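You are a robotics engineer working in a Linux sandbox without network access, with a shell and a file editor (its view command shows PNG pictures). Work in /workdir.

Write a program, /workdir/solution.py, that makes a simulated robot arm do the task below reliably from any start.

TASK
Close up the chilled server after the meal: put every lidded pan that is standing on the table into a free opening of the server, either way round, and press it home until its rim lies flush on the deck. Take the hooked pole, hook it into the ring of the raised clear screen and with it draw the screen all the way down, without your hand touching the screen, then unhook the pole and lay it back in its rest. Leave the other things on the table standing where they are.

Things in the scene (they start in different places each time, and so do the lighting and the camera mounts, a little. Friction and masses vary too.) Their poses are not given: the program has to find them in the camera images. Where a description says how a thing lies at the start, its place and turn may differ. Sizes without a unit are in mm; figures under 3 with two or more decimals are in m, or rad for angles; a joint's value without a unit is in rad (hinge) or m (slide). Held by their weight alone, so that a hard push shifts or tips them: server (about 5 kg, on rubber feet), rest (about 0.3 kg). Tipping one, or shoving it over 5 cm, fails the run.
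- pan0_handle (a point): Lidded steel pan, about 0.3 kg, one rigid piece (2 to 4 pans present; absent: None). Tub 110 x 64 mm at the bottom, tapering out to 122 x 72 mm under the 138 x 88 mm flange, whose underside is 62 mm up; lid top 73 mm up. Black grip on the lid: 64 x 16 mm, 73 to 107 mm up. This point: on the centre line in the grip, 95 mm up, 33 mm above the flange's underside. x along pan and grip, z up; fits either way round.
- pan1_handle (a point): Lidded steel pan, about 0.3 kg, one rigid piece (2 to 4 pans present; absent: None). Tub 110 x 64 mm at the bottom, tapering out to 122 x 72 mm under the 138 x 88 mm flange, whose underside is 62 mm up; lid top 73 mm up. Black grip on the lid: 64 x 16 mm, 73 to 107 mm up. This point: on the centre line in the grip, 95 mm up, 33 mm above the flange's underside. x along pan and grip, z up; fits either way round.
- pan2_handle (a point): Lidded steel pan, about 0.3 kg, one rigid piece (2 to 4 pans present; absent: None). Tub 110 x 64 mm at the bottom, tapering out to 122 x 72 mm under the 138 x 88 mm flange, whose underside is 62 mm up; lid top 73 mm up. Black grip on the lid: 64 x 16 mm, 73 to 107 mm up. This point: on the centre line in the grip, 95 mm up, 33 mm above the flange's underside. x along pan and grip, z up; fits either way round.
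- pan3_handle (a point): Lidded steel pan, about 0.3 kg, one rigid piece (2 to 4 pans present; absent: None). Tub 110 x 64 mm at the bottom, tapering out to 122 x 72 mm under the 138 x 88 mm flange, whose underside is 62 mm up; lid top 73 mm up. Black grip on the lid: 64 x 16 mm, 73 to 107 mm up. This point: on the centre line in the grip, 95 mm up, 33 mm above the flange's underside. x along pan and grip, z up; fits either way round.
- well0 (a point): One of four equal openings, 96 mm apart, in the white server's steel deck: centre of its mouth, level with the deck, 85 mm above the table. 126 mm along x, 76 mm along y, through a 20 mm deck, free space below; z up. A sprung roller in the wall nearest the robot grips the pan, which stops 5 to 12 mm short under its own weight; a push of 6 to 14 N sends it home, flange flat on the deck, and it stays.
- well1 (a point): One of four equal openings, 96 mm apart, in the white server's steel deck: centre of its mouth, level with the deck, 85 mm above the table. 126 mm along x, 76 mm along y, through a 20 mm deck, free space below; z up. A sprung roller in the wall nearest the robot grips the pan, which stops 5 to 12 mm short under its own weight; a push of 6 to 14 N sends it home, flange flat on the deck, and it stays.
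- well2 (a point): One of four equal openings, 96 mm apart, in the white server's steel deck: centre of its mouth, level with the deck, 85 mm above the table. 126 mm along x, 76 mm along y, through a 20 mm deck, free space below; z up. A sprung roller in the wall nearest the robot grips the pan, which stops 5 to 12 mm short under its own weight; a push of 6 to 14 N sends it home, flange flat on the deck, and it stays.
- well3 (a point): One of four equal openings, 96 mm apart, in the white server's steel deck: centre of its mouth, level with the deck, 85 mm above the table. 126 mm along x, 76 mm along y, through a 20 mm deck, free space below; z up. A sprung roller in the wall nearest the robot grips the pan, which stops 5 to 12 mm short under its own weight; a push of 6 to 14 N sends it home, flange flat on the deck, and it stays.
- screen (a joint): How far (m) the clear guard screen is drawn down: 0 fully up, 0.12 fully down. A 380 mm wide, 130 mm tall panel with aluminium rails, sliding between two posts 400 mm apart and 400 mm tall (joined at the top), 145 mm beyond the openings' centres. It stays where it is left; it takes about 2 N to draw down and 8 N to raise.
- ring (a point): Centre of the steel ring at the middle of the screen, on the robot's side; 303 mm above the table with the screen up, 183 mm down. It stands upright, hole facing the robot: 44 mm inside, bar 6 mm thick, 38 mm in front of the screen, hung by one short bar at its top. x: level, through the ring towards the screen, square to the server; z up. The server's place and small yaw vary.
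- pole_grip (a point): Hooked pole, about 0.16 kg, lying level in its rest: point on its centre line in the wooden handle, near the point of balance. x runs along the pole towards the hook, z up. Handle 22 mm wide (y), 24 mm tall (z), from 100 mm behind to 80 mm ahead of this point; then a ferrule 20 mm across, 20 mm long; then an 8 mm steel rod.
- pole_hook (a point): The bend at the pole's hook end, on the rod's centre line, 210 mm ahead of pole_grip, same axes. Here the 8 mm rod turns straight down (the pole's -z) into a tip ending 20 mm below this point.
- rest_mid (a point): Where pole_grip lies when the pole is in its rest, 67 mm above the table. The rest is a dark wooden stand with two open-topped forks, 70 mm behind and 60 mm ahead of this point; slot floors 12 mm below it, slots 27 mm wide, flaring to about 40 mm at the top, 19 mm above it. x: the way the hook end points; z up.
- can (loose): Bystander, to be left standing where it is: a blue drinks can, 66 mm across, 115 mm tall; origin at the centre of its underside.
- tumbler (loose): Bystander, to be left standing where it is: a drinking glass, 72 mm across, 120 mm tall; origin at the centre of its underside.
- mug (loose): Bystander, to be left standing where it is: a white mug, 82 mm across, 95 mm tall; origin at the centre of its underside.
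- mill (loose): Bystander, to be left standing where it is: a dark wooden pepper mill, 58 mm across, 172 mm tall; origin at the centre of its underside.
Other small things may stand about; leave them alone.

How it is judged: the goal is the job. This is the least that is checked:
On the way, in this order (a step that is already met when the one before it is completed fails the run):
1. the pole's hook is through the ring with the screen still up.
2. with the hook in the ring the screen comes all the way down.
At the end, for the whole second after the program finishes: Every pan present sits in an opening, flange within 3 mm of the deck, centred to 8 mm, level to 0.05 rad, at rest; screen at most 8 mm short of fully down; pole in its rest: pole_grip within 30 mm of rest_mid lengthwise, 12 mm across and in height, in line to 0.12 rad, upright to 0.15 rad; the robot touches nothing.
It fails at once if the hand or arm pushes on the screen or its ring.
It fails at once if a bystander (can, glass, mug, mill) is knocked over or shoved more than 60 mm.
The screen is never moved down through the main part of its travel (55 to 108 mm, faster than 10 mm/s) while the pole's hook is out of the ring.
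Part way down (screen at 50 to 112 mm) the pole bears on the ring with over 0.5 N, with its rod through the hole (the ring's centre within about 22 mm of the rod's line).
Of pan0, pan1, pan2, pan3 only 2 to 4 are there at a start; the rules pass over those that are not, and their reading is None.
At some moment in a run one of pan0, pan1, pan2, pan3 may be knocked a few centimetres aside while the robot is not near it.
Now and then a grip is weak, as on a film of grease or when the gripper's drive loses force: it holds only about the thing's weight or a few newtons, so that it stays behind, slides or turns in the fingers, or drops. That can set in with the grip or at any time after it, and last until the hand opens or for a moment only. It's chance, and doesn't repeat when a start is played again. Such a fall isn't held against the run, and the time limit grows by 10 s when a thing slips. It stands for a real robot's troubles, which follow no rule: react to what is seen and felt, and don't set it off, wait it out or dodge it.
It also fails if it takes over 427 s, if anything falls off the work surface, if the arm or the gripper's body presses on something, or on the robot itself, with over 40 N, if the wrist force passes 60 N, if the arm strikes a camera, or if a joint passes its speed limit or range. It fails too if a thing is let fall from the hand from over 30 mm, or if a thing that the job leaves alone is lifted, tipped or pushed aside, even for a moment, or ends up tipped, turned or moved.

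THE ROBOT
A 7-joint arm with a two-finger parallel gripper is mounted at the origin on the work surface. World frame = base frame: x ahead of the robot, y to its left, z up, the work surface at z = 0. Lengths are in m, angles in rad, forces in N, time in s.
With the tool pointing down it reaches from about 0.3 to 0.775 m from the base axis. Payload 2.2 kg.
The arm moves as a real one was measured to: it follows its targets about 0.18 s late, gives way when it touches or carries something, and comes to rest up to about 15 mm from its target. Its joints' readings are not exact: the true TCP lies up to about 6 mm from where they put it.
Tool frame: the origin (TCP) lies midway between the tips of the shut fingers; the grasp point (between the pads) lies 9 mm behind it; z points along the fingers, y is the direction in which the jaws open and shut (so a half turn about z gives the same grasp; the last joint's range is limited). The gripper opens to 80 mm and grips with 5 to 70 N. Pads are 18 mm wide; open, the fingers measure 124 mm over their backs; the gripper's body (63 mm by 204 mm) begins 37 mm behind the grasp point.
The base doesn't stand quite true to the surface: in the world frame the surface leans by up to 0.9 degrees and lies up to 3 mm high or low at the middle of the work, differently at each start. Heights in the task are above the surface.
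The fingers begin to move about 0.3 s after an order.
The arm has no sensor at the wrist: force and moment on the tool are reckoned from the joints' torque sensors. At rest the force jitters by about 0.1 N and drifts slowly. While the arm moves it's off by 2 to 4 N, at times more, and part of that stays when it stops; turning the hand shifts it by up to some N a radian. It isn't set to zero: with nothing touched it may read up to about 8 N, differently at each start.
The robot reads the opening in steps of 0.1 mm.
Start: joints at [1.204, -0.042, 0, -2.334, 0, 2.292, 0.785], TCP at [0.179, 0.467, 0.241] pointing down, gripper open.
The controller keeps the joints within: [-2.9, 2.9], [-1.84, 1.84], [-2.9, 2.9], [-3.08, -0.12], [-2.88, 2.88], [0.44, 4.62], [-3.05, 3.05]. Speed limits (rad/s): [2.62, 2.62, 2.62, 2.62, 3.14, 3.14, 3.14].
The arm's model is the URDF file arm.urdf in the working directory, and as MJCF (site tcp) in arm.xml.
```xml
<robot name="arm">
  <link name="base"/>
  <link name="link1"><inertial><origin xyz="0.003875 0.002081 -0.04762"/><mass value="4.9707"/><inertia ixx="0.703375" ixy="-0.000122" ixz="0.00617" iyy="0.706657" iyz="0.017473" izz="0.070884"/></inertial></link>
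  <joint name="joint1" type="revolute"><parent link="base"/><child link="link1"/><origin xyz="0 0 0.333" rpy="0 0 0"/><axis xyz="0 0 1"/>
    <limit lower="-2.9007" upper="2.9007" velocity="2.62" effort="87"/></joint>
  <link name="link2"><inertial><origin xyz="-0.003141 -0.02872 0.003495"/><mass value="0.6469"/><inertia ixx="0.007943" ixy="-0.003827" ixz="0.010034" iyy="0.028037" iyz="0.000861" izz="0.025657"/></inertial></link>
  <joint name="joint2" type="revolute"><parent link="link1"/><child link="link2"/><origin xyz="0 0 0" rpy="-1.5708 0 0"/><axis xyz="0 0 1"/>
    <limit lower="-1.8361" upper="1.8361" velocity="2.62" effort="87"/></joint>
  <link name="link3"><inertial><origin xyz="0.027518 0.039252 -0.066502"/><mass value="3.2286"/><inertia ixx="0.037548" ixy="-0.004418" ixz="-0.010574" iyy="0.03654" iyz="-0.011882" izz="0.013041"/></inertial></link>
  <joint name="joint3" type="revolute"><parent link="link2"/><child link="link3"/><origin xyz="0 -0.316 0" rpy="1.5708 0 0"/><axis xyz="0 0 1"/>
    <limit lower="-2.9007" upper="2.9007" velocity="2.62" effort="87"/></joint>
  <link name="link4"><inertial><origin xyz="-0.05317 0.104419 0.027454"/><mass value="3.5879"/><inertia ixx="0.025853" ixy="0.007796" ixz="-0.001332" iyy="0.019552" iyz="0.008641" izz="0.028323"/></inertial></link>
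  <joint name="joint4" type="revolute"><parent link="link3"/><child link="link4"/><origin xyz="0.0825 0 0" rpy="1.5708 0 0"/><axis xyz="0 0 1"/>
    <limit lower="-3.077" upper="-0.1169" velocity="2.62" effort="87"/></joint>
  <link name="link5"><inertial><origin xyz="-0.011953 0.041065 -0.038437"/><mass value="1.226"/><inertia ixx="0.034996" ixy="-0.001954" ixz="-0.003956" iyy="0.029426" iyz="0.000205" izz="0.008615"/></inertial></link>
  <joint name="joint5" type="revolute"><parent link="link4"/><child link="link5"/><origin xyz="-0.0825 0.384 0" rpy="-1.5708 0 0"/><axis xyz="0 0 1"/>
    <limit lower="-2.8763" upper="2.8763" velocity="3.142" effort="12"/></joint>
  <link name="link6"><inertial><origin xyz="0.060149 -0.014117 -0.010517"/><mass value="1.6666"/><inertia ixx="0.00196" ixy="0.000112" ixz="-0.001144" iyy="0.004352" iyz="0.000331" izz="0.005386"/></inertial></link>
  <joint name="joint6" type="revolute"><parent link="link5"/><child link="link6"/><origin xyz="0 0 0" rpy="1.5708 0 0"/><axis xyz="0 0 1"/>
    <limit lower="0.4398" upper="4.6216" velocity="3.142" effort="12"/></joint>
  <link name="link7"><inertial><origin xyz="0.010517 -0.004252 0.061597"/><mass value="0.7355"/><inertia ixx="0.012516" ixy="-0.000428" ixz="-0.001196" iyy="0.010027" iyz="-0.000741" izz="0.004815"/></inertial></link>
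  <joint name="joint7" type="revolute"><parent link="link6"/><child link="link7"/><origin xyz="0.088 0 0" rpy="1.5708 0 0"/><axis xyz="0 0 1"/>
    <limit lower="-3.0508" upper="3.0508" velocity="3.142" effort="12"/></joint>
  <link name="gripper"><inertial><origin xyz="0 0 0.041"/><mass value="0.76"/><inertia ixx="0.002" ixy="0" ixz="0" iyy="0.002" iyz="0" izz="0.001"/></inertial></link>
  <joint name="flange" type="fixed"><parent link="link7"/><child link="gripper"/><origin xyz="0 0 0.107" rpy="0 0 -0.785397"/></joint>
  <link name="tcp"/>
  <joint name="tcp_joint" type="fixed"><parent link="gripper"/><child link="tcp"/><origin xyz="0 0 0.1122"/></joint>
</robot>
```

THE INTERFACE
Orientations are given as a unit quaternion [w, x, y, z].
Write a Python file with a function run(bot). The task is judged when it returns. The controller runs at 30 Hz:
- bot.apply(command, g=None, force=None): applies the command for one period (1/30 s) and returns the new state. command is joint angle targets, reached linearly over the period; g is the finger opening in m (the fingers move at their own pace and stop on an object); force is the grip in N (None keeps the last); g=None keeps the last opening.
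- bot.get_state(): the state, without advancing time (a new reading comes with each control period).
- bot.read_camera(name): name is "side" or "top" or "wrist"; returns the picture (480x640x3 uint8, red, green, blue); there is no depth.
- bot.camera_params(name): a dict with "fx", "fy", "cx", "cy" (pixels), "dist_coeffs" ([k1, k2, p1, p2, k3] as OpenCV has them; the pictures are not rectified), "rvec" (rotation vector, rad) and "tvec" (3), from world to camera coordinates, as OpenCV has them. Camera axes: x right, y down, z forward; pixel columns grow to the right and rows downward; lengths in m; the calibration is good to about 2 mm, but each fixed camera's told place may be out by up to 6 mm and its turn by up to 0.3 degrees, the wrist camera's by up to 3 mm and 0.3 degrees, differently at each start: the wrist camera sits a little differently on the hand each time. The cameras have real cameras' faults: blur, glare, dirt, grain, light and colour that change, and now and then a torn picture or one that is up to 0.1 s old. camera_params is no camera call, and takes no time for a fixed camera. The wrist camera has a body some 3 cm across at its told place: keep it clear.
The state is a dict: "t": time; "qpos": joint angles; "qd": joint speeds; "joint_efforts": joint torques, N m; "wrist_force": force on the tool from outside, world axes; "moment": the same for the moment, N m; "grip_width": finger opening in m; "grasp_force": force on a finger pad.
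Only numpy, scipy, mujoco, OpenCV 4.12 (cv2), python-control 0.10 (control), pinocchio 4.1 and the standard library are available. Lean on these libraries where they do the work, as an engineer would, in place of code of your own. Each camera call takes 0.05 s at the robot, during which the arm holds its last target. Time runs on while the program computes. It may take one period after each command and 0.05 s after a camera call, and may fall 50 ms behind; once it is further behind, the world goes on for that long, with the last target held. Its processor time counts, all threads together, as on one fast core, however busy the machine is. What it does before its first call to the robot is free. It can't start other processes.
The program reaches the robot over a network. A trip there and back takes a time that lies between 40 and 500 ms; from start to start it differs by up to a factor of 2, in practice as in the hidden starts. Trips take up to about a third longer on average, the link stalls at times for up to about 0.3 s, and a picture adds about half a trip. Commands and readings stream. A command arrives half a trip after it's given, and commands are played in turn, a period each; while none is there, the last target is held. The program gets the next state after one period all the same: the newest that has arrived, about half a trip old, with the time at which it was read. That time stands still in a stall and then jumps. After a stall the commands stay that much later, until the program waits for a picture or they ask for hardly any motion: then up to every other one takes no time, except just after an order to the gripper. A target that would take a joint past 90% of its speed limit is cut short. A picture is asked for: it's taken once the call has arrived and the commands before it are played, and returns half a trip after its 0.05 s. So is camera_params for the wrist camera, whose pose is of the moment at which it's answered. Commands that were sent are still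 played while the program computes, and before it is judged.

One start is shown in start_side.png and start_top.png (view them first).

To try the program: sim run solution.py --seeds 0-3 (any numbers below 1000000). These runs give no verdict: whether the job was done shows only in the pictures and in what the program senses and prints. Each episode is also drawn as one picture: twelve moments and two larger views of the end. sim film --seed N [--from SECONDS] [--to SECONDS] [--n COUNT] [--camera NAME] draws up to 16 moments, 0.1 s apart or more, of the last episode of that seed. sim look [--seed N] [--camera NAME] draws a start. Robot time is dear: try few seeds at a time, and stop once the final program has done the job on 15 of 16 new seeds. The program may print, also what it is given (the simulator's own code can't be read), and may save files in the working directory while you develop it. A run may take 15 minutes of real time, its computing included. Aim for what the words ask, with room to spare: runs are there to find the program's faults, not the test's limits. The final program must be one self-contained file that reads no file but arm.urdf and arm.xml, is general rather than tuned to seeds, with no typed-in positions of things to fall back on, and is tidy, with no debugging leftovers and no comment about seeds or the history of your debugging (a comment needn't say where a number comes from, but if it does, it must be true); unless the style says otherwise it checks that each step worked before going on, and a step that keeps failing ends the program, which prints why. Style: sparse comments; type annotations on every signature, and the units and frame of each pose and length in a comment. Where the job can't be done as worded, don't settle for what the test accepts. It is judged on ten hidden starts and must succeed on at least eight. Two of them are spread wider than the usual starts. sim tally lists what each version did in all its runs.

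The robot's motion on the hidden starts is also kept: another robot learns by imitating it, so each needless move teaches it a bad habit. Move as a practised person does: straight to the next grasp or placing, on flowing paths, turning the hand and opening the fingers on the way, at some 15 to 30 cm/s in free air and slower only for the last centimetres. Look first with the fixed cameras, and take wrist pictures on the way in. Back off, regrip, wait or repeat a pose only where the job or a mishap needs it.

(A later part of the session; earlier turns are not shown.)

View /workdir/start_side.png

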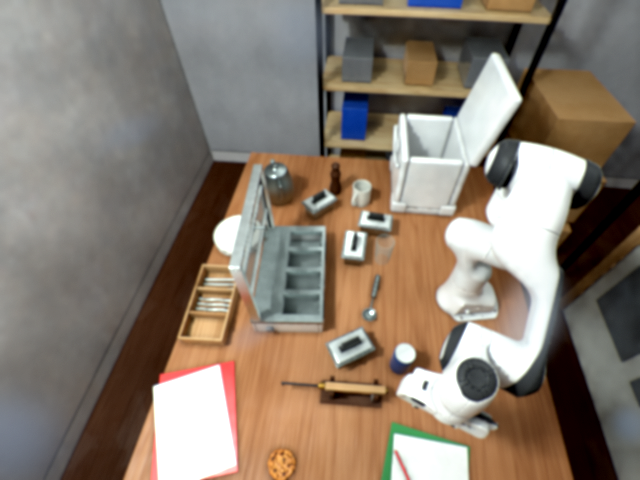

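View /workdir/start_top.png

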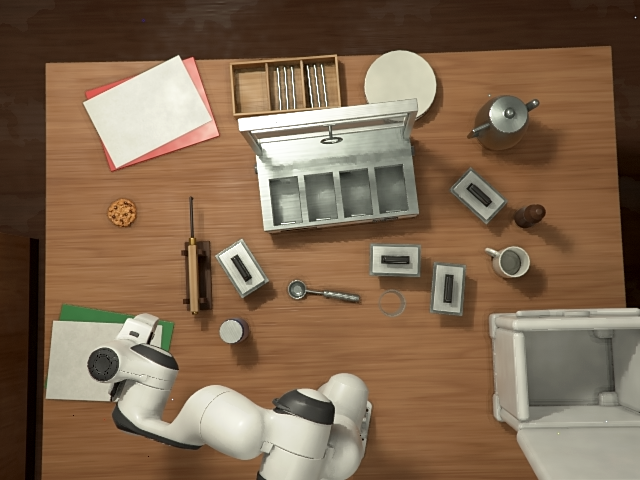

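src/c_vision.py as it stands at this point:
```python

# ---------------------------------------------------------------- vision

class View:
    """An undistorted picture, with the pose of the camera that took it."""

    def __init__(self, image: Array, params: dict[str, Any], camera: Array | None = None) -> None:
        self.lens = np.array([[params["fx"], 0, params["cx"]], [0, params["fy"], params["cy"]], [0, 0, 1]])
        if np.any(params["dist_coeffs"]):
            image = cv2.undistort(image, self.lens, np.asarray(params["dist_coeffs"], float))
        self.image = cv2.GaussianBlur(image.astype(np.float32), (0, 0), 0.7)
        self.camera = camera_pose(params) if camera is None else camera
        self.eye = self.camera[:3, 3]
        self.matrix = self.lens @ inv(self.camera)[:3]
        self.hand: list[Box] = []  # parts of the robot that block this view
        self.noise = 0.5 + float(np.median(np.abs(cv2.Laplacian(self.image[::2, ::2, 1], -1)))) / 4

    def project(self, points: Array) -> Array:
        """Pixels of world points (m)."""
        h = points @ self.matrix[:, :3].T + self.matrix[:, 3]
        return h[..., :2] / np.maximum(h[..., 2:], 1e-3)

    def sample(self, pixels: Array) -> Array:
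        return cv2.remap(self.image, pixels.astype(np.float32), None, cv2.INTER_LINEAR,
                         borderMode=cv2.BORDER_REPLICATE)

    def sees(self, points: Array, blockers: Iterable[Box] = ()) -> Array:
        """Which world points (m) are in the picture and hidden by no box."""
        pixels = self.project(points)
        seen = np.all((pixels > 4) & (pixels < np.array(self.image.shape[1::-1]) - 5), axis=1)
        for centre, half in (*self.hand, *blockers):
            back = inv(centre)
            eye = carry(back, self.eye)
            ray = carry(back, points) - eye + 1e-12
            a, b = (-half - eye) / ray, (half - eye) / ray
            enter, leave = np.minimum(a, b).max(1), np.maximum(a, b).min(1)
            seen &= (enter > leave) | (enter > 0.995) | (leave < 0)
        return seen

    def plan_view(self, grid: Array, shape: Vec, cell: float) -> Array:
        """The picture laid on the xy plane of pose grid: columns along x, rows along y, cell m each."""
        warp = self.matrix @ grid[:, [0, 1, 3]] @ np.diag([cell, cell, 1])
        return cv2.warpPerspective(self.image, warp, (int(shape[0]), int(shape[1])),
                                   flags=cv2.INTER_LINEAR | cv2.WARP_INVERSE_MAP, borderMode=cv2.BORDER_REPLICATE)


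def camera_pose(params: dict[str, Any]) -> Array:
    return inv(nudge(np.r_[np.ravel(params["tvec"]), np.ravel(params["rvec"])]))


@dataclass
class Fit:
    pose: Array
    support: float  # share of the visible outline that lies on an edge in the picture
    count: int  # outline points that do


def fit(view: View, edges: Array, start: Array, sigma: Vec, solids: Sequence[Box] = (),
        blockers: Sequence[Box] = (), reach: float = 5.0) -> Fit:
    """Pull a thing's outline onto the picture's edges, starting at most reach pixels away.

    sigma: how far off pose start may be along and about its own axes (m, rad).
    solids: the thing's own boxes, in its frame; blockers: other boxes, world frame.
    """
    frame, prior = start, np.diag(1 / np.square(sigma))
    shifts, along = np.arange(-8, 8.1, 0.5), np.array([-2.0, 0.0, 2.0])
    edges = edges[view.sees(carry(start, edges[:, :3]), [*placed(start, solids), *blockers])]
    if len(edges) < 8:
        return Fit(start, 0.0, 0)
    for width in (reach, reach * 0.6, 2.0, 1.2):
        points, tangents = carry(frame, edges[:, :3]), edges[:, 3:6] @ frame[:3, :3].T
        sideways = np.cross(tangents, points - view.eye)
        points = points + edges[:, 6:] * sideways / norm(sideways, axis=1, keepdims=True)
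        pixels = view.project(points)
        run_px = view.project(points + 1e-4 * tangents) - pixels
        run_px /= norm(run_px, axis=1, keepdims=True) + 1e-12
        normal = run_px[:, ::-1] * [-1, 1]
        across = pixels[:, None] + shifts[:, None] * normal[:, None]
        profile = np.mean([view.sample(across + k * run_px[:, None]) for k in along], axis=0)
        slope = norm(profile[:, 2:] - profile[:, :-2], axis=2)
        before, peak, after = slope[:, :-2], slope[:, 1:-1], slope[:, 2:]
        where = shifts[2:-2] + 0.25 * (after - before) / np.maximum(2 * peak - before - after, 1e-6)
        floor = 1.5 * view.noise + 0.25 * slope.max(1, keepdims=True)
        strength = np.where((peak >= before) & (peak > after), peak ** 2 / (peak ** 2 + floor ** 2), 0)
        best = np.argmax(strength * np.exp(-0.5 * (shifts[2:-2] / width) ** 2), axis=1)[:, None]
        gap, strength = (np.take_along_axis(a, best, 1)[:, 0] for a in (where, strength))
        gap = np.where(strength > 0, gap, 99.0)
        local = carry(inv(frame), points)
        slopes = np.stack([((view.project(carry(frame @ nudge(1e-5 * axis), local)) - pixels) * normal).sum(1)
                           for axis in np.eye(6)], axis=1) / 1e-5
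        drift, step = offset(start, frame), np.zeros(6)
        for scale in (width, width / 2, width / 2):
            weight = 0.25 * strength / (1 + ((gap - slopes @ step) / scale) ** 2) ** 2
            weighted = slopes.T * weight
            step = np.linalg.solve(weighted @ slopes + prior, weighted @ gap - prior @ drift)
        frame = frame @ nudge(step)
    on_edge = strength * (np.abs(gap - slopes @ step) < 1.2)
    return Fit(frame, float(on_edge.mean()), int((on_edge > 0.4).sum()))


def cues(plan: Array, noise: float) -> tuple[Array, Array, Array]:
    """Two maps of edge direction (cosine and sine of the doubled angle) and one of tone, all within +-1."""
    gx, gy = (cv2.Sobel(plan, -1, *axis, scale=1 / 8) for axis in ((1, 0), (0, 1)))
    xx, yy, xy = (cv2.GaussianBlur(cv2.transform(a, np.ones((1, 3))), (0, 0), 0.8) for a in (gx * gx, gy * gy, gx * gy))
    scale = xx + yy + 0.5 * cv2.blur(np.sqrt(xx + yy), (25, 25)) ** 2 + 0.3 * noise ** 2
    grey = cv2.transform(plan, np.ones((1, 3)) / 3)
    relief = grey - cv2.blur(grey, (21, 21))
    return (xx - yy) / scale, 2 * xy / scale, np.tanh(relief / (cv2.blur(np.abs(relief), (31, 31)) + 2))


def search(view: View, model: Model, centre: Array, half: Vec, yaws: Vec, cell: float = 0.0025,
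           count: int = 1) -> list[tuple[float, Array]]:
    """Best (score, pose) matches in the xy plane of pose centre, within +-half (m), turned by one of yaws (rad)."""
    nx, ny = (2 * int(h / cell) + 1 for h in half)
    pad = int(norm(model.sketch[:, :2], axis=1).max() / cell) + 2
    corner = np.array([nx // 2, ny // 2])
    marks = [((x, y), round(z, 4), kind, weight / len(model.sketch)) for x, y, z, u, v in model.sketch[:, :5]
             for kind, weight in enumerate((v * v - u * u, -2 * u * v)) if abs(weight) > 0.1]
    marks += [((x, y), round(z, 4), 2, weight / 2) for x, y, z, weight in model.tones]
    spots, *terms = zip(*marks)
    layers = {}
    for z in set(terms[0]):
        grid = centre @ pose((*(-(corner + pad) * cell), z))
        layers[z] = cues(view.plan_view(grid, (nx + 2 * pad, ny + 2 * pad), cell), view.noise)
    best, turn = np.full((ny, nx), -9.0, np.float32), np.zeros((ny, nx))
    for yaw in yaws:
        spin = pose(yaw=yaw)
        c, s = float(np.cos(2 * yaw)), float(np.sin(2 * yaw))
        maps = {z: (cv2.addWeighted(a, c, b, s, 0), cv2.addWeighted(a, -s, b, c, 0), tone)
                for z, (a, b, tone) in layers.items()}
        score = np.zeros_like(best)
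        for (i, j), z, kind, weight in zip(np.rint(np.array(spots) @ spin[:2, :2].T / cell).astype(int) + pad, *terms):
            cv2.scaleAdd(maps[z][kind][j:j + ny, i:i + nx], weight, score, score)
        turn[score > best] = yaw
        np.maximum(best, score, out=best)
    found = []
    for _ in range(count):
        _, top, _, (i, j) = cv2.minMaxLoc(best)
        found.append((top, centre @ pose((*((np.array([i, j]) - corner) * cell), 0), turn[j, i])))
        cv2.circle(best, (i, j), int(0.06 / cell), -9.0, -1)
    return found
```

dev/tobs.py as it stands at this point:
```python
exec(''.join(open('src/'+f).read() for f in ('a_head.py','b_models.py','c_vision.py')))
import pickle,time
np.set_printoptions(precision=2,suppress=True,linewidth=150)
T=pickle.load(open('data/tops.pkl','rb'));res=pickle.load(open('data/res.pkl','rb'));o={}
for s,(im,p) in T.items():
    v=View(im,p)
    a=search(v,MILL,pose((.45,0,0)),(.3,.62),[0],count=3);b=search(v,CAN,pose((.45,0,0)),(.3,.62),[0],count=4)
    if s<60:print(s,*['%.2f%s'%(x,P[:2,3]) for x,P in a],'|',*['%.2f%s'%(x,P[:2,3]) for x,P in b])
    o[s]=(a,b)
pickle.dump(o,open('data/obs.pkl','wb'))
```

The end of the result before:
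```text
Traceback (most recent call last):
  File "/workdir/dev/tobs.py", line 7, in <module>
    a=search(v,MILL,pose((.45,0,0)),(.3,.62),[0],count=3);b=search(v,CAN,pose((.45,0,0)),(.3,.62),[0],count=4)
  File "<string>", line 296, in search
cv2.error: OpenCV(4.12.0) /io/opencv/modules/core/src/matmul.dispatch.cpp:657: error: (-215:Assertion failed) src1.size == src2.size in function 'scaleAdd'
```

```bash
cd /workdir; python - <<'E'
s=open('src/c_vision.py').read()
l="    pad = int(norm(model.sketch[:, :2], axis=1).max() / cell) + 2\n"
s=s.replace(l,"").replace("    layers = {}\n","    pad = int(norm(spots, axis=1).max() / cell) + 2\n    layers = {}\n")
open('src/c_vision.py','w').write(s)
E
python dev/tobs.py
```

```text
0 0.71[ 0.35 -0.17] 0.65[ 0.53 -0.49] 0.53[ 0.42 -0.03] | 1.05[0.23 0.19] 0.67[ 0.35 -0.48] 0.62[ 0.35 -0.18] 0.53[0.22 0.46]
1 0.62[0.33 0.1 ] 0.61[ 0.57 -0.48] 0.61[ 0.31 -0.17] | 1.02[0.31 0.24] 0.63[ 0.31 -0.18] 0.63[ 0.44 -0.46] 0.48[0.55 0.57]
2 0.72[0.33 0.1 ] 0.59[ 0.38 -0.04] 0.57[ 0.35 -0.17] | 1.05[0.3  0.21] 0.66[ 0.43 -0.43] 0.57[ 0.35 -0.18] 0.52[0.24 0.51]
3 0.61[ 0.42 -0.03] 0.58[ 0.33 -0.22] 0.56[0.21 0.21] | 1.04[0.29 0.28] 0.70[ 0.38 -0.45] 0.62[ 0.32 -0.22] 0.48[0.24 0.52]
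4 0.64[ 0.53 -0.54] 0.62[ 0.32 -0.2 ] 0.51[0.33 0.1 ] | 1.02[0.32 0.24] 0.65[ 0.32 -0.21] 0.65[ 0.41 -0.44] 0.54[ 0.63 -0.1 ]
5 0.85[0.33 0.1 ] 0.66[ 0.57 -0.5 ] 0.61[ 0.39 -0.22] | 1.06[0.16 0.32] 0.65[ 0.45 -0.42] 0.59[ 0.29 -0.26] 0.54[0.22 0.46]
6 0.67[0.33 0.1 ] 0.66[ 0.31 -0.15] 0.59[ 0.52 -0.53] | 1.03[0.32 0.23] 0.70[ 0.37 -0.43] 0.66[ 0.32 -0.15] 0.49[ 0.62 -0.19]
7 0.63[0.18 0.2 ] 0.56[ 0.34 -0.15] 0.52[ 0.35 -0.23] | 1.05[0.28 0.21] 0.65[ 0.43 -0.49] 0.61[ 0.3  -0.21] 0.54[0.55 0.57]
8 0.73[0.33 0.1 ] 0.64[ 0.64 -0.12] 0.61[ 0.36 -0.16] | 1.04[0.33 0.23] 0.70[ 0.36 -0.17] 0.69[ 0.4  -0.42] 0.45[0.55 0.57]
9 0.61[ 0.55 -0.52] 0.53[0.6  0.23] 0.52[ 0.47 -0.24] | 0.93[0.35 0.36] 0.56[ 0.32 -0.56] 0.55[ 0.49 -0.33] 0.54[0.16 0.61]
10 0.77[ 0.34 -0.15] 0.65[ 0.57 -0.48] 0.58[0.33 0.09] | 1.04[0.28 0.21] 0.71[ 0.39 -0.46] 0.65[ 0.35 -0.16] 0.51[0.15 0.61]
11 0.67[ 0.51 -0.54] 0.54[ 0.31 -0.17] 0.53[0.16 0.62] | 1.00[0.3  0.33] 0.58[ 0.32 -0.17] 0.57[ 0.54 -0.4 ] 0.51[0.22 0.46]
12 0.68[ 0.54 -0.49] 0.64[ 0.34 -0.2 ] 0.61[ 0.39 -0.04] | 1.06[0.28 0.26] 0.75[ 0.48 -0.35] 0.72[ 0.34 -0.2 ] 0.49[0.32 0.1 ]
13 0.75[0.33 0.1 ] 0.63[ 0.4  -0.24] 0.58[ 0.57 -0.5 ] | 1.07[0.34 0.25] 0.64[ 0.35 -0.55] 0.51[0.23 0.51] 0.45[0.16 0.61]
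14 0.63[ 0.54 -0.48] 0.62[0.32 0.1 ] 0.56[0.3  0.18] | 1.04[0.25 0.33] 0.65[ 0.43 -0.48] 0.57[ 0.3  -0.21] 0.49[0.53 0.56]
15 0.78[ 0.51 -0.53] 0.71[0.32 0.1 ] 0.52[ 0.33 -0.22] | 1.06[0.34 0.28] 0.69[ 0.42 -0.42] 0.58[ 0.33 -0.22] 0.47[0.57 0.35]
16 0.83[0.33 0.11] 0.71[ 0.39 -0.01] 0.70[ 0.58 -0.5 ] | 1.02[0.29 0.27] 0.69[ 0.45 -0.4 ] 0.50[ 0.28 -0.28] 0.47[0.55 0.57]
17 0.64[0.33 0.1 ] 0.62[ 0.34 -0.18] 0.51[ 0.39 -0.42] | 1.07[0.29 0.21] 0.70[ 0.4  -0.42] 0.60[ 0.34 -0.19] 0.51[0.16 0.61]
18 0.70[0.33 0.1 ] 0.61[ 0.58 -0.54] 0.59[ 0.32 -0.2 ] | 0.99[0.32 0.24] 0.64[ 0.41 -0.41] 0.63[ 0.32 -0.21] 0.52[ 0.61 -0.09]
19 0.85[0.33 0.1 ] 0.79[ 0.51 -0.5 ] 0.68[ 0.51 -0.08] | 1.05[0.34 0.28] 0.70[ 0.39 -0.45] 0.49[ 0.44 -0.3 ] 0.44[0.33 0.1 ]
20 0.78[0.33 0.1 ] 0.60[ 0.53 -0.52] 0.58[ 0.49 -0.39] | 1.04[0.24 0.17] 0.72[ 0.33 -0.17] 0.61[ 0.43 -0.42] 0.50[0.33 0.1 ]
21 0.73[0.32 0.1 ] 0.70[ 0.54 -0.5 ] 0.65[ 0.36 -0.23] | 1.05[0.35 0.2 ] 0.68[ 0.36 -0.44] 0.55[ 0.31 -0.3 ] 0.51[ 0.59 -0.07]
22 0.66[ 0.34 -0.18] 0.58[ 0.44 -0.28] 0.58[0.26 0.19] | 1.06[0.35 0.24] 0.77[ 0.43 -0.28] 0.67[ 0.35 -0.18] 0.60[0.58 0.06]
23 0.70[ 0.58 -0.48] 0.61[0.32 0.1 ] 0.59[ 0.33 -0.14] | 1.06[0.32 0.24] 0.71[ 0.32 -0.15] 0.66[ 0.38 -0.42] 0.48[0.55 0.57]
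24 0.75[0.33 0.1 ] 0.73[ 0.54 -0.5 ] 0.55[0.46 0.17] | 1.06[0.3  0.26] 0.65[ 0.43 -0.47] 0.51[0.24 0.52] 0.49[0.36 0.38]
25 0.76[ 0.59 -0.5 ] 0.55[ 0.39 -0.39] 0.54[0.32 0.1 ] | 1.04[0.21 0.35] 0.75[ 0.38 -0.39] 0.63[ 0.31 -0.22] 0.49[ 0.55 -0.12]
26 0.70[ 0.5  -0.52] 0.59[ 0.3  -0.17] 0.57[ 0.56 -0.1 ] | 1.02[0.44 0.19] 0.70[ 0.29 -0.18] 0.65[ 0.36 -0.43] 0.46[0.55 0.57]
27 0.62[ 0.33 -0.2 ] 0.61[0.32 0.1 ] 0.56[ 0.37 -0.07] | 1.06[0.19 0.31] 0.65[ 0.44 -0.48] 0.62[ 0.33 -0.2 ] 0.60[0.29 0.29]
28 0.69[0.33 0.11] 0.67[ 0.38 -0.18] 0.65[ 0.58 -0.53] | 1.06[0.35 0.22] 0.73[ 0.44 -0.41] 0.65[ 0.38 -0.18] 0.52[0.55 0.57]
29 0.64[0.2  0.17] 0.57[ 0.53 -0.52] 0.53[ 0.41 -0.17] | 1.06[0.27 0.24] 0.71[ 0.45 -0.42] 0.51[ 0.42 -0.26] 0.48[0.54 0.56]
30 0.78[ 0.56 -0.48] 0.70[0.33 0.1 ] 0.59[ 0.35 -0.07] | 1.05[0.26 0.24] 0.76[ 0.29 -0.16] 0.74[ 0.36 -0.44] 0.49[0.33 0.11]
31 0.57[ 0.35 -0.15] 0.56[ 0.52 -0.49] 0.48[0.55 0.03] | 1.01[0.29 0.23] 0.62[ 0.41 -0.43] 0.59[ 0.36 -0.15] 0.48[0.6  0.03]
32 0.74[0.33 0.1 ] 0.57[ 0.55 -0.48] 0.52[ 0.54 -0.2 ] | 1.08[0.31 0.26] 0.67[ 0.42 -0.44] 0.57[0.22 0.46] 0.51[0.24 0.52]
33 0.67[ 0.36 -0.07] 0.65[ 0.55 -0.55] 0.62[0.33 0.1 ] | 1.03[0.2  0.27] 0.75[ 0.37 -0.07] 0.70[ 0.41 -0.39] 0.50[ 0.56 -0.54]
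34 0.78[0.32 0.1 ] 0.74[ 0.55 -0.56] 0.61[ 0.33 -0.19] | 1.06[0.28 0.23] 0.67[ 0.33 -0.2 ] 0.63[ 0.41 -0.54] 0.49[0.53 0.56]
35 0.67[ 0.54 -0.54] 0.55[ 0.46 -0.52] 0.54[ 0.43 -0.36] | 1.04[0.21 0.34] 0.58[ 0.39 -0.51] 0.52[ 0.45 -0.23] 0.48[ 0.62 -0.1 ]
36 0.59[ 0.37 -0.1 ] 0.58[ 0.51 -0.51] 0.57[ 0.4 -0.2] | 1.06[0.35 0.26] 0.64[ 0.36 -0.46] 0.59[ 0.4 -0.2] 0.52[0.57 0.07]
37 0.66[ 0.53 -0.49] 0.57[0.33 0.1 ] 0.53[ 0.42 -0.44] | 1.06[0.28 0.23] 0.67[ 0.43 -0.43] 0.56[ 0.27 -0.31] 0.49[0.17 0.61]
38 0.68[ 0.54 -0.5 ] 0.62[ 0.58 -0.15] 0.62[0.32 0.1 ] | 1.03[0.3  0.25] 0.69[ 0.41 -0.45] 0.64[ 0.31 -0.33] 0.49[0.74 0.26]
39 0.73[ 0.55 -0.54] 0.64[0.32 0.1 ] 0.55[0.25 0.33] | 1.05[0.3  0.27] 0.72[ 0.41 -0.4 ] 0.51[ 0.33 -0.19] 0.47[0.53 0.56]
40 0.81[0.33 0.1 ] 0.70[ 0.51 -0.54] 0.64[ 0.29 -0.12] | 1.06[0.16 0.27] 0.73[ 0.29 -0.13] 0.69[ 0.45 -0.41] 0.46[ 0.51 -0.54]
41 0.66[ 0.51 -0.5 ] 0.58[ 0.33 -0.13] 0.57[ 0.34 -0.4 ] | 1.07[0.35 0.26] 0.69[ 0.41 -0.38] 0.62[ 0.28 -0.26] 0.54[0.61 0.  ]
42 0.66[0.32 0.1 ] 0.58[ 0.54 -0.54] 0.49[ 0.32 -0.13] | 1.06[0.29 0.25] 0.61[ 0.28 -0.22] 0.58[ 0.34 -0.58] 0.49[0.54 0.57]
43 0.74[0.33 0.1 ] 0.67[ 0.3  -0.24] 0.65[ 0.5  -0.51] | 1.07[0.27 0.21] 0.73[ 0.3  -0.24] 0.71[ 0.42 -0.4 ] 0.47[0.55 0.57]
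44 0.70[0.32 0.1 ] 0.59[ 0.25 -0.15] 0.58[ 0.44 -0.06] | 1.06[0.28 0.27] 0.74[ 0.4 -0.4] 0.62[ 0.24 -0.16] 0.48[0.53 0.56]
45 0.77[0.33 0.1 ] 0.75[ 0.31 -0.17] 0.49[0.16 0.62] | 1.03[0.24 0.28] 0.75[ 0.31 -0.18] 0.65[ 0.45 -0.46] 0.49[0.21 0.46]
46 0.67[ 0.57 -0.49] 0.67[0.33 0.1 ] 0.61[ 0.22 -0.21] | 1.05[0.2  0.26] 0.65[ 0.23 -0.21] 0.56[ 0.42 -0.52] 0.47[0.54 0.57]
47 0.69[0.32 0.1 ] 0.59[0.21 0.24] 0.58[ 0.53 -0.56] | 1.04[0.3  0.29] 0.76[ 0.32 -0.14] 0.70[ 0.42 -0.45] 0.49[0.61 0.17]
48 0.61[ 0.2 -0.2] 0.60[0.33 0.1 ] 0.60[0.26 0.14] | 1.04[0.29 0.23] 0.68[ 0.39 -0.5 ] 0.57[ 0.18 -0.21] 0.50[0.24 0.51]
49 0.70[ 0.56 -0.54] 0.58[ 0.28 -0.18] 0.58[0.32 0.1 ] | 1.05[0.27 0.25] 0.72[ 0.38 -0.43] 0.57[ 0.29 -0.19] 0.47[ 0.54 -0.52]
50 0.66[0.33 0.1 ] 0.64[ 0.56 -0.51] 0.57[ 0.31 -0.21] | 1.04[0.27 0.24] 0.73[ 0.31 -0.22] 0.72[ 0.39 -0.47] 0.50[0.55 0.57]
51 0.67[ 0.55 -0.46] 0.61[ 0.37 -0.22] 0.54[ 0.64 -0.1 ] | 1.02[0.28 0.28] 0.68[ 0.4  -0.41] 0.61[ 0.37 -0.23] 0.56[ 0.54 -0.45]
52 0.76[ 0.5  -0.53] 0.72[0.33 0.1 ] 0.65[ 0.31 -0.23] | 1.03[0.35 0.21] 0.71[ 0.39 -0.43] 0.67[ 0.31 -0.23] 0.50[0.33 0.1 ]
53 0.81[ 0.51 -0.52] 0.73[0.32 0.1 ] 0.66[ 0.42 -0.05] | 1.06[0.29 0.26] 0.73[ 0.4  -0.41] 0.69[ 0.33 -0.18] 0.51[0.38 0.47]
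54 0.68[0.34 0.1 ] 0.65[ 0.31 -0.15] 0.58[ 0.52 -0.52] | 1.01[0.33 0.26] 0.74[ 0.3  -0.15] 0.63[ 0.39 -0.44] 0.55[0.53 0.18]
55 0.74[ 0.34 -0.15] 0.62[ 0.54 -0.53] 0.55[0.33 0.1 ] | 1.01[0.33 0.26] 0.65[ 0.33 -0.17] 0.64[ 0.42 -0.41] 0.49[0.55 0.57]
56 0.79[ 0.3  -0.21] 0.64[0.33 0.1 ] 0.55[ 0.53 -0.53] | 1.04[0.32 0.21] 0.77[ 0.3  -0.23] 0.59[ 0.42 -0.48] 0.49[0.16 0.61]
57 0.69[ 0.49 -0.51] 0.59[ 0.31 -0.18] 0.54[0.33 0.1 ] | 1.05[0.32 0.25] 0.68[ 0.31 -0.2 ] 0.56[ 0.36 -0.47] 0.51[0.23 0.46]
58 0.69[ 0.51 -0.52] 0.67[0.33 0.11] 0.62[ 0.36 -0.18] | 1.06[0.28 0.23] 0.64[ 0.37 -0.4 ] 0.64[ 0.35 -0.18] 0.54[0.33 0.1 ]
59 0.62[0.32 0.1 ] 0.59[ 0.28 -0.35] 0.53[0.18 0.23] | 1.05[0.28 0.28] 0.69[ 0.39 -0.46] 0.53[ 0.28 -0.36] 0.49[0.53 0.56]
```

```bash
cd /workdir; cat > dev/tobs2.py <<'E'
exec(''.join(open('src/'+f).read() for f in ('a_head.py','b_models.py','c_vision.py')))
import pickle,time
np.set_printoptions(precision=2,suppress=True,linewidth=150)
T=pickle.load(open('data/tops.pkl','rb'));res=pickle.load(open('data/res.pkl','rb'));o={};gaps=[]
for s,(im,p) in T.items():
    v=View(im,p)
    a=search(v,MILL,pose((.45,0,0)),(.3,.62),[0],count=10);r=[]
    for sc,P in a:
        c=v.sample(v.project(carry(P,MILL.tones[:,:3]))[None])[0];ins=c[MILL.tones[:,3]<0];out=c[MILL.tones[:,3]>0]
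        dark=np.log((np.percentile(out[:,1],40)+5)/(np.percentile(ins[:,1],70)+5))
        red=lambda c:np.log((c[:,0]+8)/(c[:,2]+8))
        pole=carry(inv(res[s][2][0][1]),P[:3,3])
        if abs(pole[1])<.06 and -.14<pole[0]<.2:continue
        r.append((sc+min(dark,.4)+0.3*min(1,np.median(red(ins))/np.percentile(red(out),75)),sc,dark,np.median(red(ins))/np.percentile(red(out),75),*P[:2,3]))
    r=np.array(sorted(r)[::-1]);ok=(r[:,5]<-.42)&(r[:,4]>.46)
    g=r[ok][0,0]-r[~ok][0,0] if ok.any() else -9;gaps.append(g)
    if g<.12:print(s,r[ok][:1],r[~ok][0])
    o[s]=r[0,4:]
print(np.sort(gaps)[:20]);pickle.dump(o,open('data/mill.pkl','wb'))
E
python dev/tobs2.py
```

```text
0 [[ 1.11  0.65  0.22  0.79  0.53 -0.49]] [ 1.22  0.53  0.39  1.06  0.54 -0.19]
1 [[ 1.05  0.47  0.29  0.97  0.5  -0.53]] [1.15 0.45 0.52 2.64 0.15 0.62]
2 [[ 0.83  0.5   0.11  0.73  0.56 -0.49]] [ 1.29  0.59  0.42  1.02  0.38 -0.04]
3 [] [ 1.28  0.61  0.37  1.05  0.42 -0.03]
4 [[ 1.08  0.64  0.15  0.98  0.53 -0.54]] [1.15 0.45 0.9  2.65 0.16 0.62]
5 [[ 1.19  0.66  0.31  0.74  0.57 -0.5 ]] [ 1.25  0.61  0.38  0.86  0.39 -0.22]
6 [[ 1.02  0.42  0.3   1.2   0.56 -0.45]] [ 1.21  0.51  0.45  1.18  0.48 -0.32]
7 [[ 1.09  0.52  0.27  1.16  0.55 -0.55]] [1.31 0.63 0.39 1.03 0.18 0.2 ]
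8 [[ 1.28  0.58  0.64  1.04  0.57 -0.48]] [ 1.3   0.6   0.46  1.1   0.49 -0.22]
9 [[ 1.05  0.61  0.21  0.76  0.55 -0.52]] [1.23 0.53 0.48 2.07 0.6  0.23]
10 [[ 1.1   0.65  0.22  0.75  0.57 -0.48]] [ 1.21  0.51  0.61  1.46  0.62 -0.22]
11 [[ 1.05  0.67  0.24  0.47  0.51 -0.54]] [1.11 0.49 0.37 0.83 0.5  0.1 ]
12 [[ 1.34  0.68  0.56  0.87  0.54 -0.49]] [ 1.31  0.61  0.6   1.13  0.39 -0.04]
13 [[ 1.06  0.58  0.23  0.82  0.57 -0.5 ]] [ 1.17  0.63  0.27  0.88  0.4  -0.24]
14 [[ 1.22  0.63  0.47  0.64  0.54 -0.48]] [1.23 0.56 0.49 0.91 0.3  0.18]
16 [[ 1.35  0.7   0.53  0.82  0.58 -0.5 ]] [ 1.41  0.71  0.51  1.09  0.39 -0.01]
17 [[ 0.81  0.51  0.01  0.94  0.5  -0.51]] [ 1.19  0.49  0.54  1.16  0.57 -0.23]
18 [[ 1.16  0.53  0.33  1.24  0.49 -0.44]] [1.27 0.57 0.59 3.96 0.16 0.62]
19 [[ 1.49  0.79  0.77  1.06  0.51 -0.5 ]] [ 1.38  0.68  0.67  1.    0.51 -0.08]
20 [[ 1.15  0.6   0.31  0.8   0.53 -0.52]] [ 1.27  0.58  0.46  0.98  0.49 -0.39]
21 [[ 1.39  0.7   0.46  0.98  0.54 -0.5 ]] [ 1.33  0.63  0.46  1.07  0.33 -0.16]
22 [[ 0.86  0.56  0.04  0.85  0.56 -0.47]] [1.18 0.48 0.58 1.02 0.49 0.19]
26 [[ 1.24  0.7   0.34  0.66  0.5  -0.52]] [ 1.27  0.57  0.4   4.83  0.56 -0.1 ]
27 [[ 1.08  0.41  0.37  1.06  0.55 -0.44]] [ 1.17  0.56  0.31  1.02  0.37 -0.07]
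28 [[ 1.24  0.65  0.61  0.63  0.58 -0.53]] [1.2  0.62 0.28 1.02 0.26 0.29]
29 [[ 0.89  0.57  0.07  0.81  0.53 -0.52]] [1.34 0.64 0.41 1.15 0.2  0.17]
31 [[ 1.1   0.56  0.28  0.89  0.52 -0.49]] [ 1.02  0.47  0.27  0.93  0.52 -0.24]
32 [[ 0.84  0.57  0.07  0.67  0.55 -0.48]] [1.18 0.48 0.6  1.06 0.64 0.2 ]
33 [[ 1.12  0.65  0.23  0.81  0.55 -0.55]] [ 1.06  0.44  0.32  1.09  0.46 -0.45]
35 [[ 1.09  0.67  0.16  0.88  0.54 -0.54]] [1.22 0.53 0.42 0.97 0.28 0.36]
36 [[ 1.16  0.58  0.34  0.78  0.51 -0.51]] [ 1.26  0.59  0.44  0.91  0.37 -0.1 ]
37 [[ 1.08  0.66  0.18  0.8   0.53 -0.49]] [1.13 0.53 0.31 1.17 0.62 0.  ]
38 [[ 1.32  0.68  0.54  0.8   0.54 -0.5 ]] [ 1.32  0.62  0.54  1.22  0.58 -0.15]
39 [[ 1.21  0.73  0.73  0.28  0.55 -0.54]] [1.11 0.55 0.27 0.97 0.25 0.33]
40 [[ 1.31  0.7   0.32  0.96  0.51 -0.54]] [1.26 0.56 0.48 1.   0.41 0.06]
41 [[ 1.08  0.66  0.31  0.36  0.51 -0.5 ]] [ 1.2   0.58  0.37  0.84  0.33 -0.13]
42 [[ 1.2   0.58  0.54  0.76  0.54 -0.54]] [ 1.16  0.49  0.38  0.98  0.32 -0.13]
43 [[ 1.18  0.65  0.26  0.94  0.5  -0.51]] [1.2  0.5  0.65 1.04 0.15 0.62]
44 [[ 0.88  0.53  0.15  0.66  0.55 -0.47]] [1.22 0.56 0.44 0.86 0.24 0.19]
45 [[ 0.91  0.42  0.19  1.02  0.64 -0.55]] [1.19 0.49 0.74 1.01 0.16 0.62]
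46 [[ 1.26  0.67  0.29  1.04  0.57 -0.49]] [1.16 0.46 1.05 1.99 0.16 0.61]
47 [[ 1.06  0.58  0.25  0.77  0.53 -0.56]] [1.29 0.59 0.5  1.   0.21 0.24]
48 [[ 0.94  0.57  0.13  0.8   0.51 -0.51]] [1.3  0.6  0.44 1.03 0.26 0.14]
50 [[ 1.32  0.64  0.6   0.93  0.56 -0.51]] [ 1.23  0.53  0.51  1.08  0.42 -0.41]
51 [[ 1.22  0.67  0.28  0.91  0.55 -0.46]] [ 1.22  0.53  0.39  1.02  0.46 -0.12]
54 [[ 0.97  0.43  0.24  1.05  0.6  -0.54]] [1.23 0.53 0.59 2.28 0.15 0.61]
55 [[ 1.02  0.62  0.15  0.84  0.54 -0.53]] [ 1.13  0.47  0.37  0.97  0.74 -0.18]
56 [[ 0.96  0.55  0.13  0.91  0.53 -0.53]] [ 1.14  0.79  0.05  1.02  0.3  -0.21]
57 [[ 1.08  0.69  0.16  0.74  0.49 -0.51]] [ 1.21  0.51  0.48  1.03  0.74 -0.21]
58 [[ 1.26  0.69  0.33  0.79  0.51 -0.52]] [ 1.15  0.46  0.67  0.98  0.43 -0.4 ]
59 [[ 0.74  0.47  0.09  0.61  0.54 -0.48]] [1.15 0.52 0.37 0.86 0.4  0.1 ]
60 [[ 1.33  0.65  0.61  0.92  0.57 -0.56]] [ 1.24  0.56  0.47  0.95  0.3  -0.25]
61 [[ 1.05  0.53  0.27  0.83  0.58 -0.47]] [1.3  0.6  0.47 1.05 0.18 0.22]
62 [[ 1.11  0.64  0.2   0.89  0.56 -0.48]] [1.18 0.55 0.34 0.99 0.41 0.25]
63 [[ 0.75  0.45  0.09  0.72  0.56 -0.52]] [ 1.2   0.62  0.29  1.1   0.38 -0.06]
64 [[ 0.99  0.6   0.16  0.73  0.57 -0.54]] [ 1.02  0.71  0.    1.02  0.32 -0.2 ]
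65 [[ 1.13  0.55  0.4   0.59  0.57 -0.54]] [ 1.26  0.56  0.64  1.44  0.33 -0.24]
66 [[ 1.26  0.68  0.33  0.81  0.55 -0.5 ]] [ 1.18  0.48  0.43  1.13  0.45 -0.23]
69 [[ 1.26  0.57  0.79  0.97  0.55 -0.47]] [ 1.26  0.56  0.67  1.27  0.61 -0.22]
70 [[ 1.32  0.64  0.53  0.95  0.55 -0.52]] [1.31 0.63 0.38 1.13 0.35 0.29]
71 [] [ 1.23  0.57  0.36  1.05  0.42 -0.19]
72 [[ 0.43  0.51  0.06 -0.47  0.55 -0.52]] [1.18 0.48 0.63 2.51 0.15 0.62]
74 [[ 1.23  0.67  0.27  0.96  0.56 -0.51]] [ 1.22  0.52  0.5   1.02  0.44 -0.04]
75 [[ 1.23  0.63  0.5   0.69  0.49 -0.5 ]] [ 1.24  0.55  0.48  0.96  0.46 -0.4 ]
76 [[ 0.78  0.5   0.2   0.29  0.58 -0.56]] [ 1.    0.47  0.35  0.59  0.44 -0.04]
77 [[ 0.88  0.61  0.03  0.82  0.54 -0.5 ]] [1.26 0.56 0.48 1.12 0.32 0.17]
78 [[ 1.04  0.63  0.19  0.76  0.54 -0.53]] [ 1.31  0.63  0.39  0.95  0.45 -0.09]
79 [] [ 1.17  0.47  0.51  1.07  0.51 -0.38]
80 [[ 1.36  0.66  0.61  1.03  0.58 -0.5 ]] [ 1.31  0.61  0.51  1.09  0.39 -0.32]
81 [[ 1.05  0.62  0.2   0.77  0.57 -0.48]] [ 1.2   0.55  0.37  0.92  0.45 -0.43]
83 [[ 1.09  0.62  0.22  0.85  0.53 -0.55]] [1.14 0.52 0.32 1.09 0.36 0.23]
84 [[ 1.43  0.73  0.96  1.41  0.54 -0.49]] [1.33 0.63 0.42 1.05 0.45 0.01]
85 [] [ 1.28  0.58  0.44  1.13  0.29 -0.2 ]
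86 [[ 0.99  0.51  0.24  0.8   0.58 -0.49]] [ 1.26  0.56  0.49  1.11  0.45 -0.1 ]
87 [[ 1.16  0.6   0.33  0.76  0.54 -0.47]] [1.19 0.51 0.53 0.92 0.62 0.17]
88 [[ 0.54  0.45  0.    0.26  0.54 -0.46]] [1.28 0.6  0.4  0.92 0.18 0.28]
89 [[ 0.64  0.51  0.01  0.41  0.67 -0.6 ]] [1.09 0.51 0.37 0.68 0.45 0.08]
90 [[ 0.98  0.59  0.2   0.64  0.53 -0.51]] [ 1.15  0.5   0.4   0.84  0.43 -0.41]
91 [[ 1.06  0.63  0.17  0.9   0.58 -0.51]] [1.17 0.52 0.34 1.05 0.4  0.05]
92 [[ 0.83  0.46  0.12  0.84  0.5  -0.54]] [ 1.24  0.54  0.4   1.04  0.41 -0.08]
93 [] [1.19 0.5  0.39 1.   0.39 0.08]
94 [[ 1.09  0.66  0.18  0.86  0.56 -0.53]] [1.18 0.48 0.57 2.28 0.16 0.61]
95 [[ 1.19  0.61  0.37  0.7   0.52 -0.55]] [ 1.29  0.61  0.53  0.95  0.62 -0.17]
96 [[ 1.2   0.65  0.28  0.88  0.53 -0.49]] [1.29 0.59 0.45 1.06 0.27 0.17]
97 [[ 0.54  0.46  0.1  -0.07  0.54 -0.51]] [1.25 0.55 0.43 2.81 0.62 0.12]
99 [[ 1.21  0.64  0.29  0.92  0.57 -0.52]] [ 1.31  0.61  0.55  1.25  0.52 -0.16]
100 [[ 1.13  0.63  0.24  0.87  0.53 -0.51]] [1.13 0.43 0.55 0.99 0.4  0.19]
101 [[ 1.38  0.73  0.61  0.86  0.49 -0.53]] [1.31 0.62 0.43 0.97 0.43 0.02]
102 [[ 1.36  0.76  0.54  0.68  0.57 -0.54]] [ 1.31  0.61  0.59  1.04  0.43 -0.08]
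103 [[ 0.93  0.55  0.15  0.77  0.57 -0.52]] [1.17 0.47 0.51 3.46 0.16 0.62]
104 [[ 1.41  0.71  0.57  1.05  0.57 -0.52]] [ 1.33  0.63  0.77  1.2   0.59 -0.2 ]
105 [[ 1.21  0.65  0.35  0.73  0.57 -0.48]] [ 1.27  0.59  0.39  0.97  0.46 -0.37]
106 [[ 1.37  0.71  0.4   0.85  0.5  -0.51]] [1.29 0.59 0.69 1.2  0.28 0.18]
107 [[ 0.87  0.54  0.1   0.77  0.57 -0.5 ]] [1.17 0.47 0.75 1.71 0.16 0.62]
108 [[ 1.32  0.68  0.47  0.82  0.52 -0.49]] [ 1.34  0.67  0.39  0.95  0.38 -0.12]
109 [[ 1.19  0.49  0.46  1.03  0.47 -0.45]] [1.18 0.48 0.84 1.05 0.16 0.6 ]
111 [[ 1.22  0.58  0.43  0.8   0.54 -0.48]] [1.2  0.5  0.49 1.13 0.45 0.12]
112 [] [ 1.12  0.45  0.37  1.    0.61 -0.13]
113 [[ 0.96  0.6   0.07  0.94  0.56 -0.54]] [ 1.37  0.68  0.41  0.99  0.43 -0.29]
114 [] [1.33 0.63 0.58 1.08 0.21 0.13]
115 [[ 1.09  0.6   0.37  0.37  0.52 -0.51]] [ 1.02  0.45  0.31  0.89  0.21 -0.38]
116 [] [ 1.11  0.76  0.26  0.28  0.45 -0.62]
117 [[ 1.39  0.69  0.88  1.12  0.53 -0.55]] [1.37 0.67 0.5  1.14 0.42 0.  ]
118 [[ 1.12  0.75  0.16  0.69  0.51 -0.49]] [ 1.3   0.63  0.41  0.92  0.43 -0.1 ]
119 [[ 0.8   0.56  0.01  0.76  0.52 -0.48]] [ 1.09  0.49  0.3   1.02  0.42 -0.34]
[-9.   -9.   -9.   -9.   -9.   -9.   -9.   -9.   -0.75 -0.74 -0.71 -0.47 -0.46 -0.45 -0.44 -0.41 -0.41 -0.41 -0.39 -0.37]
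```

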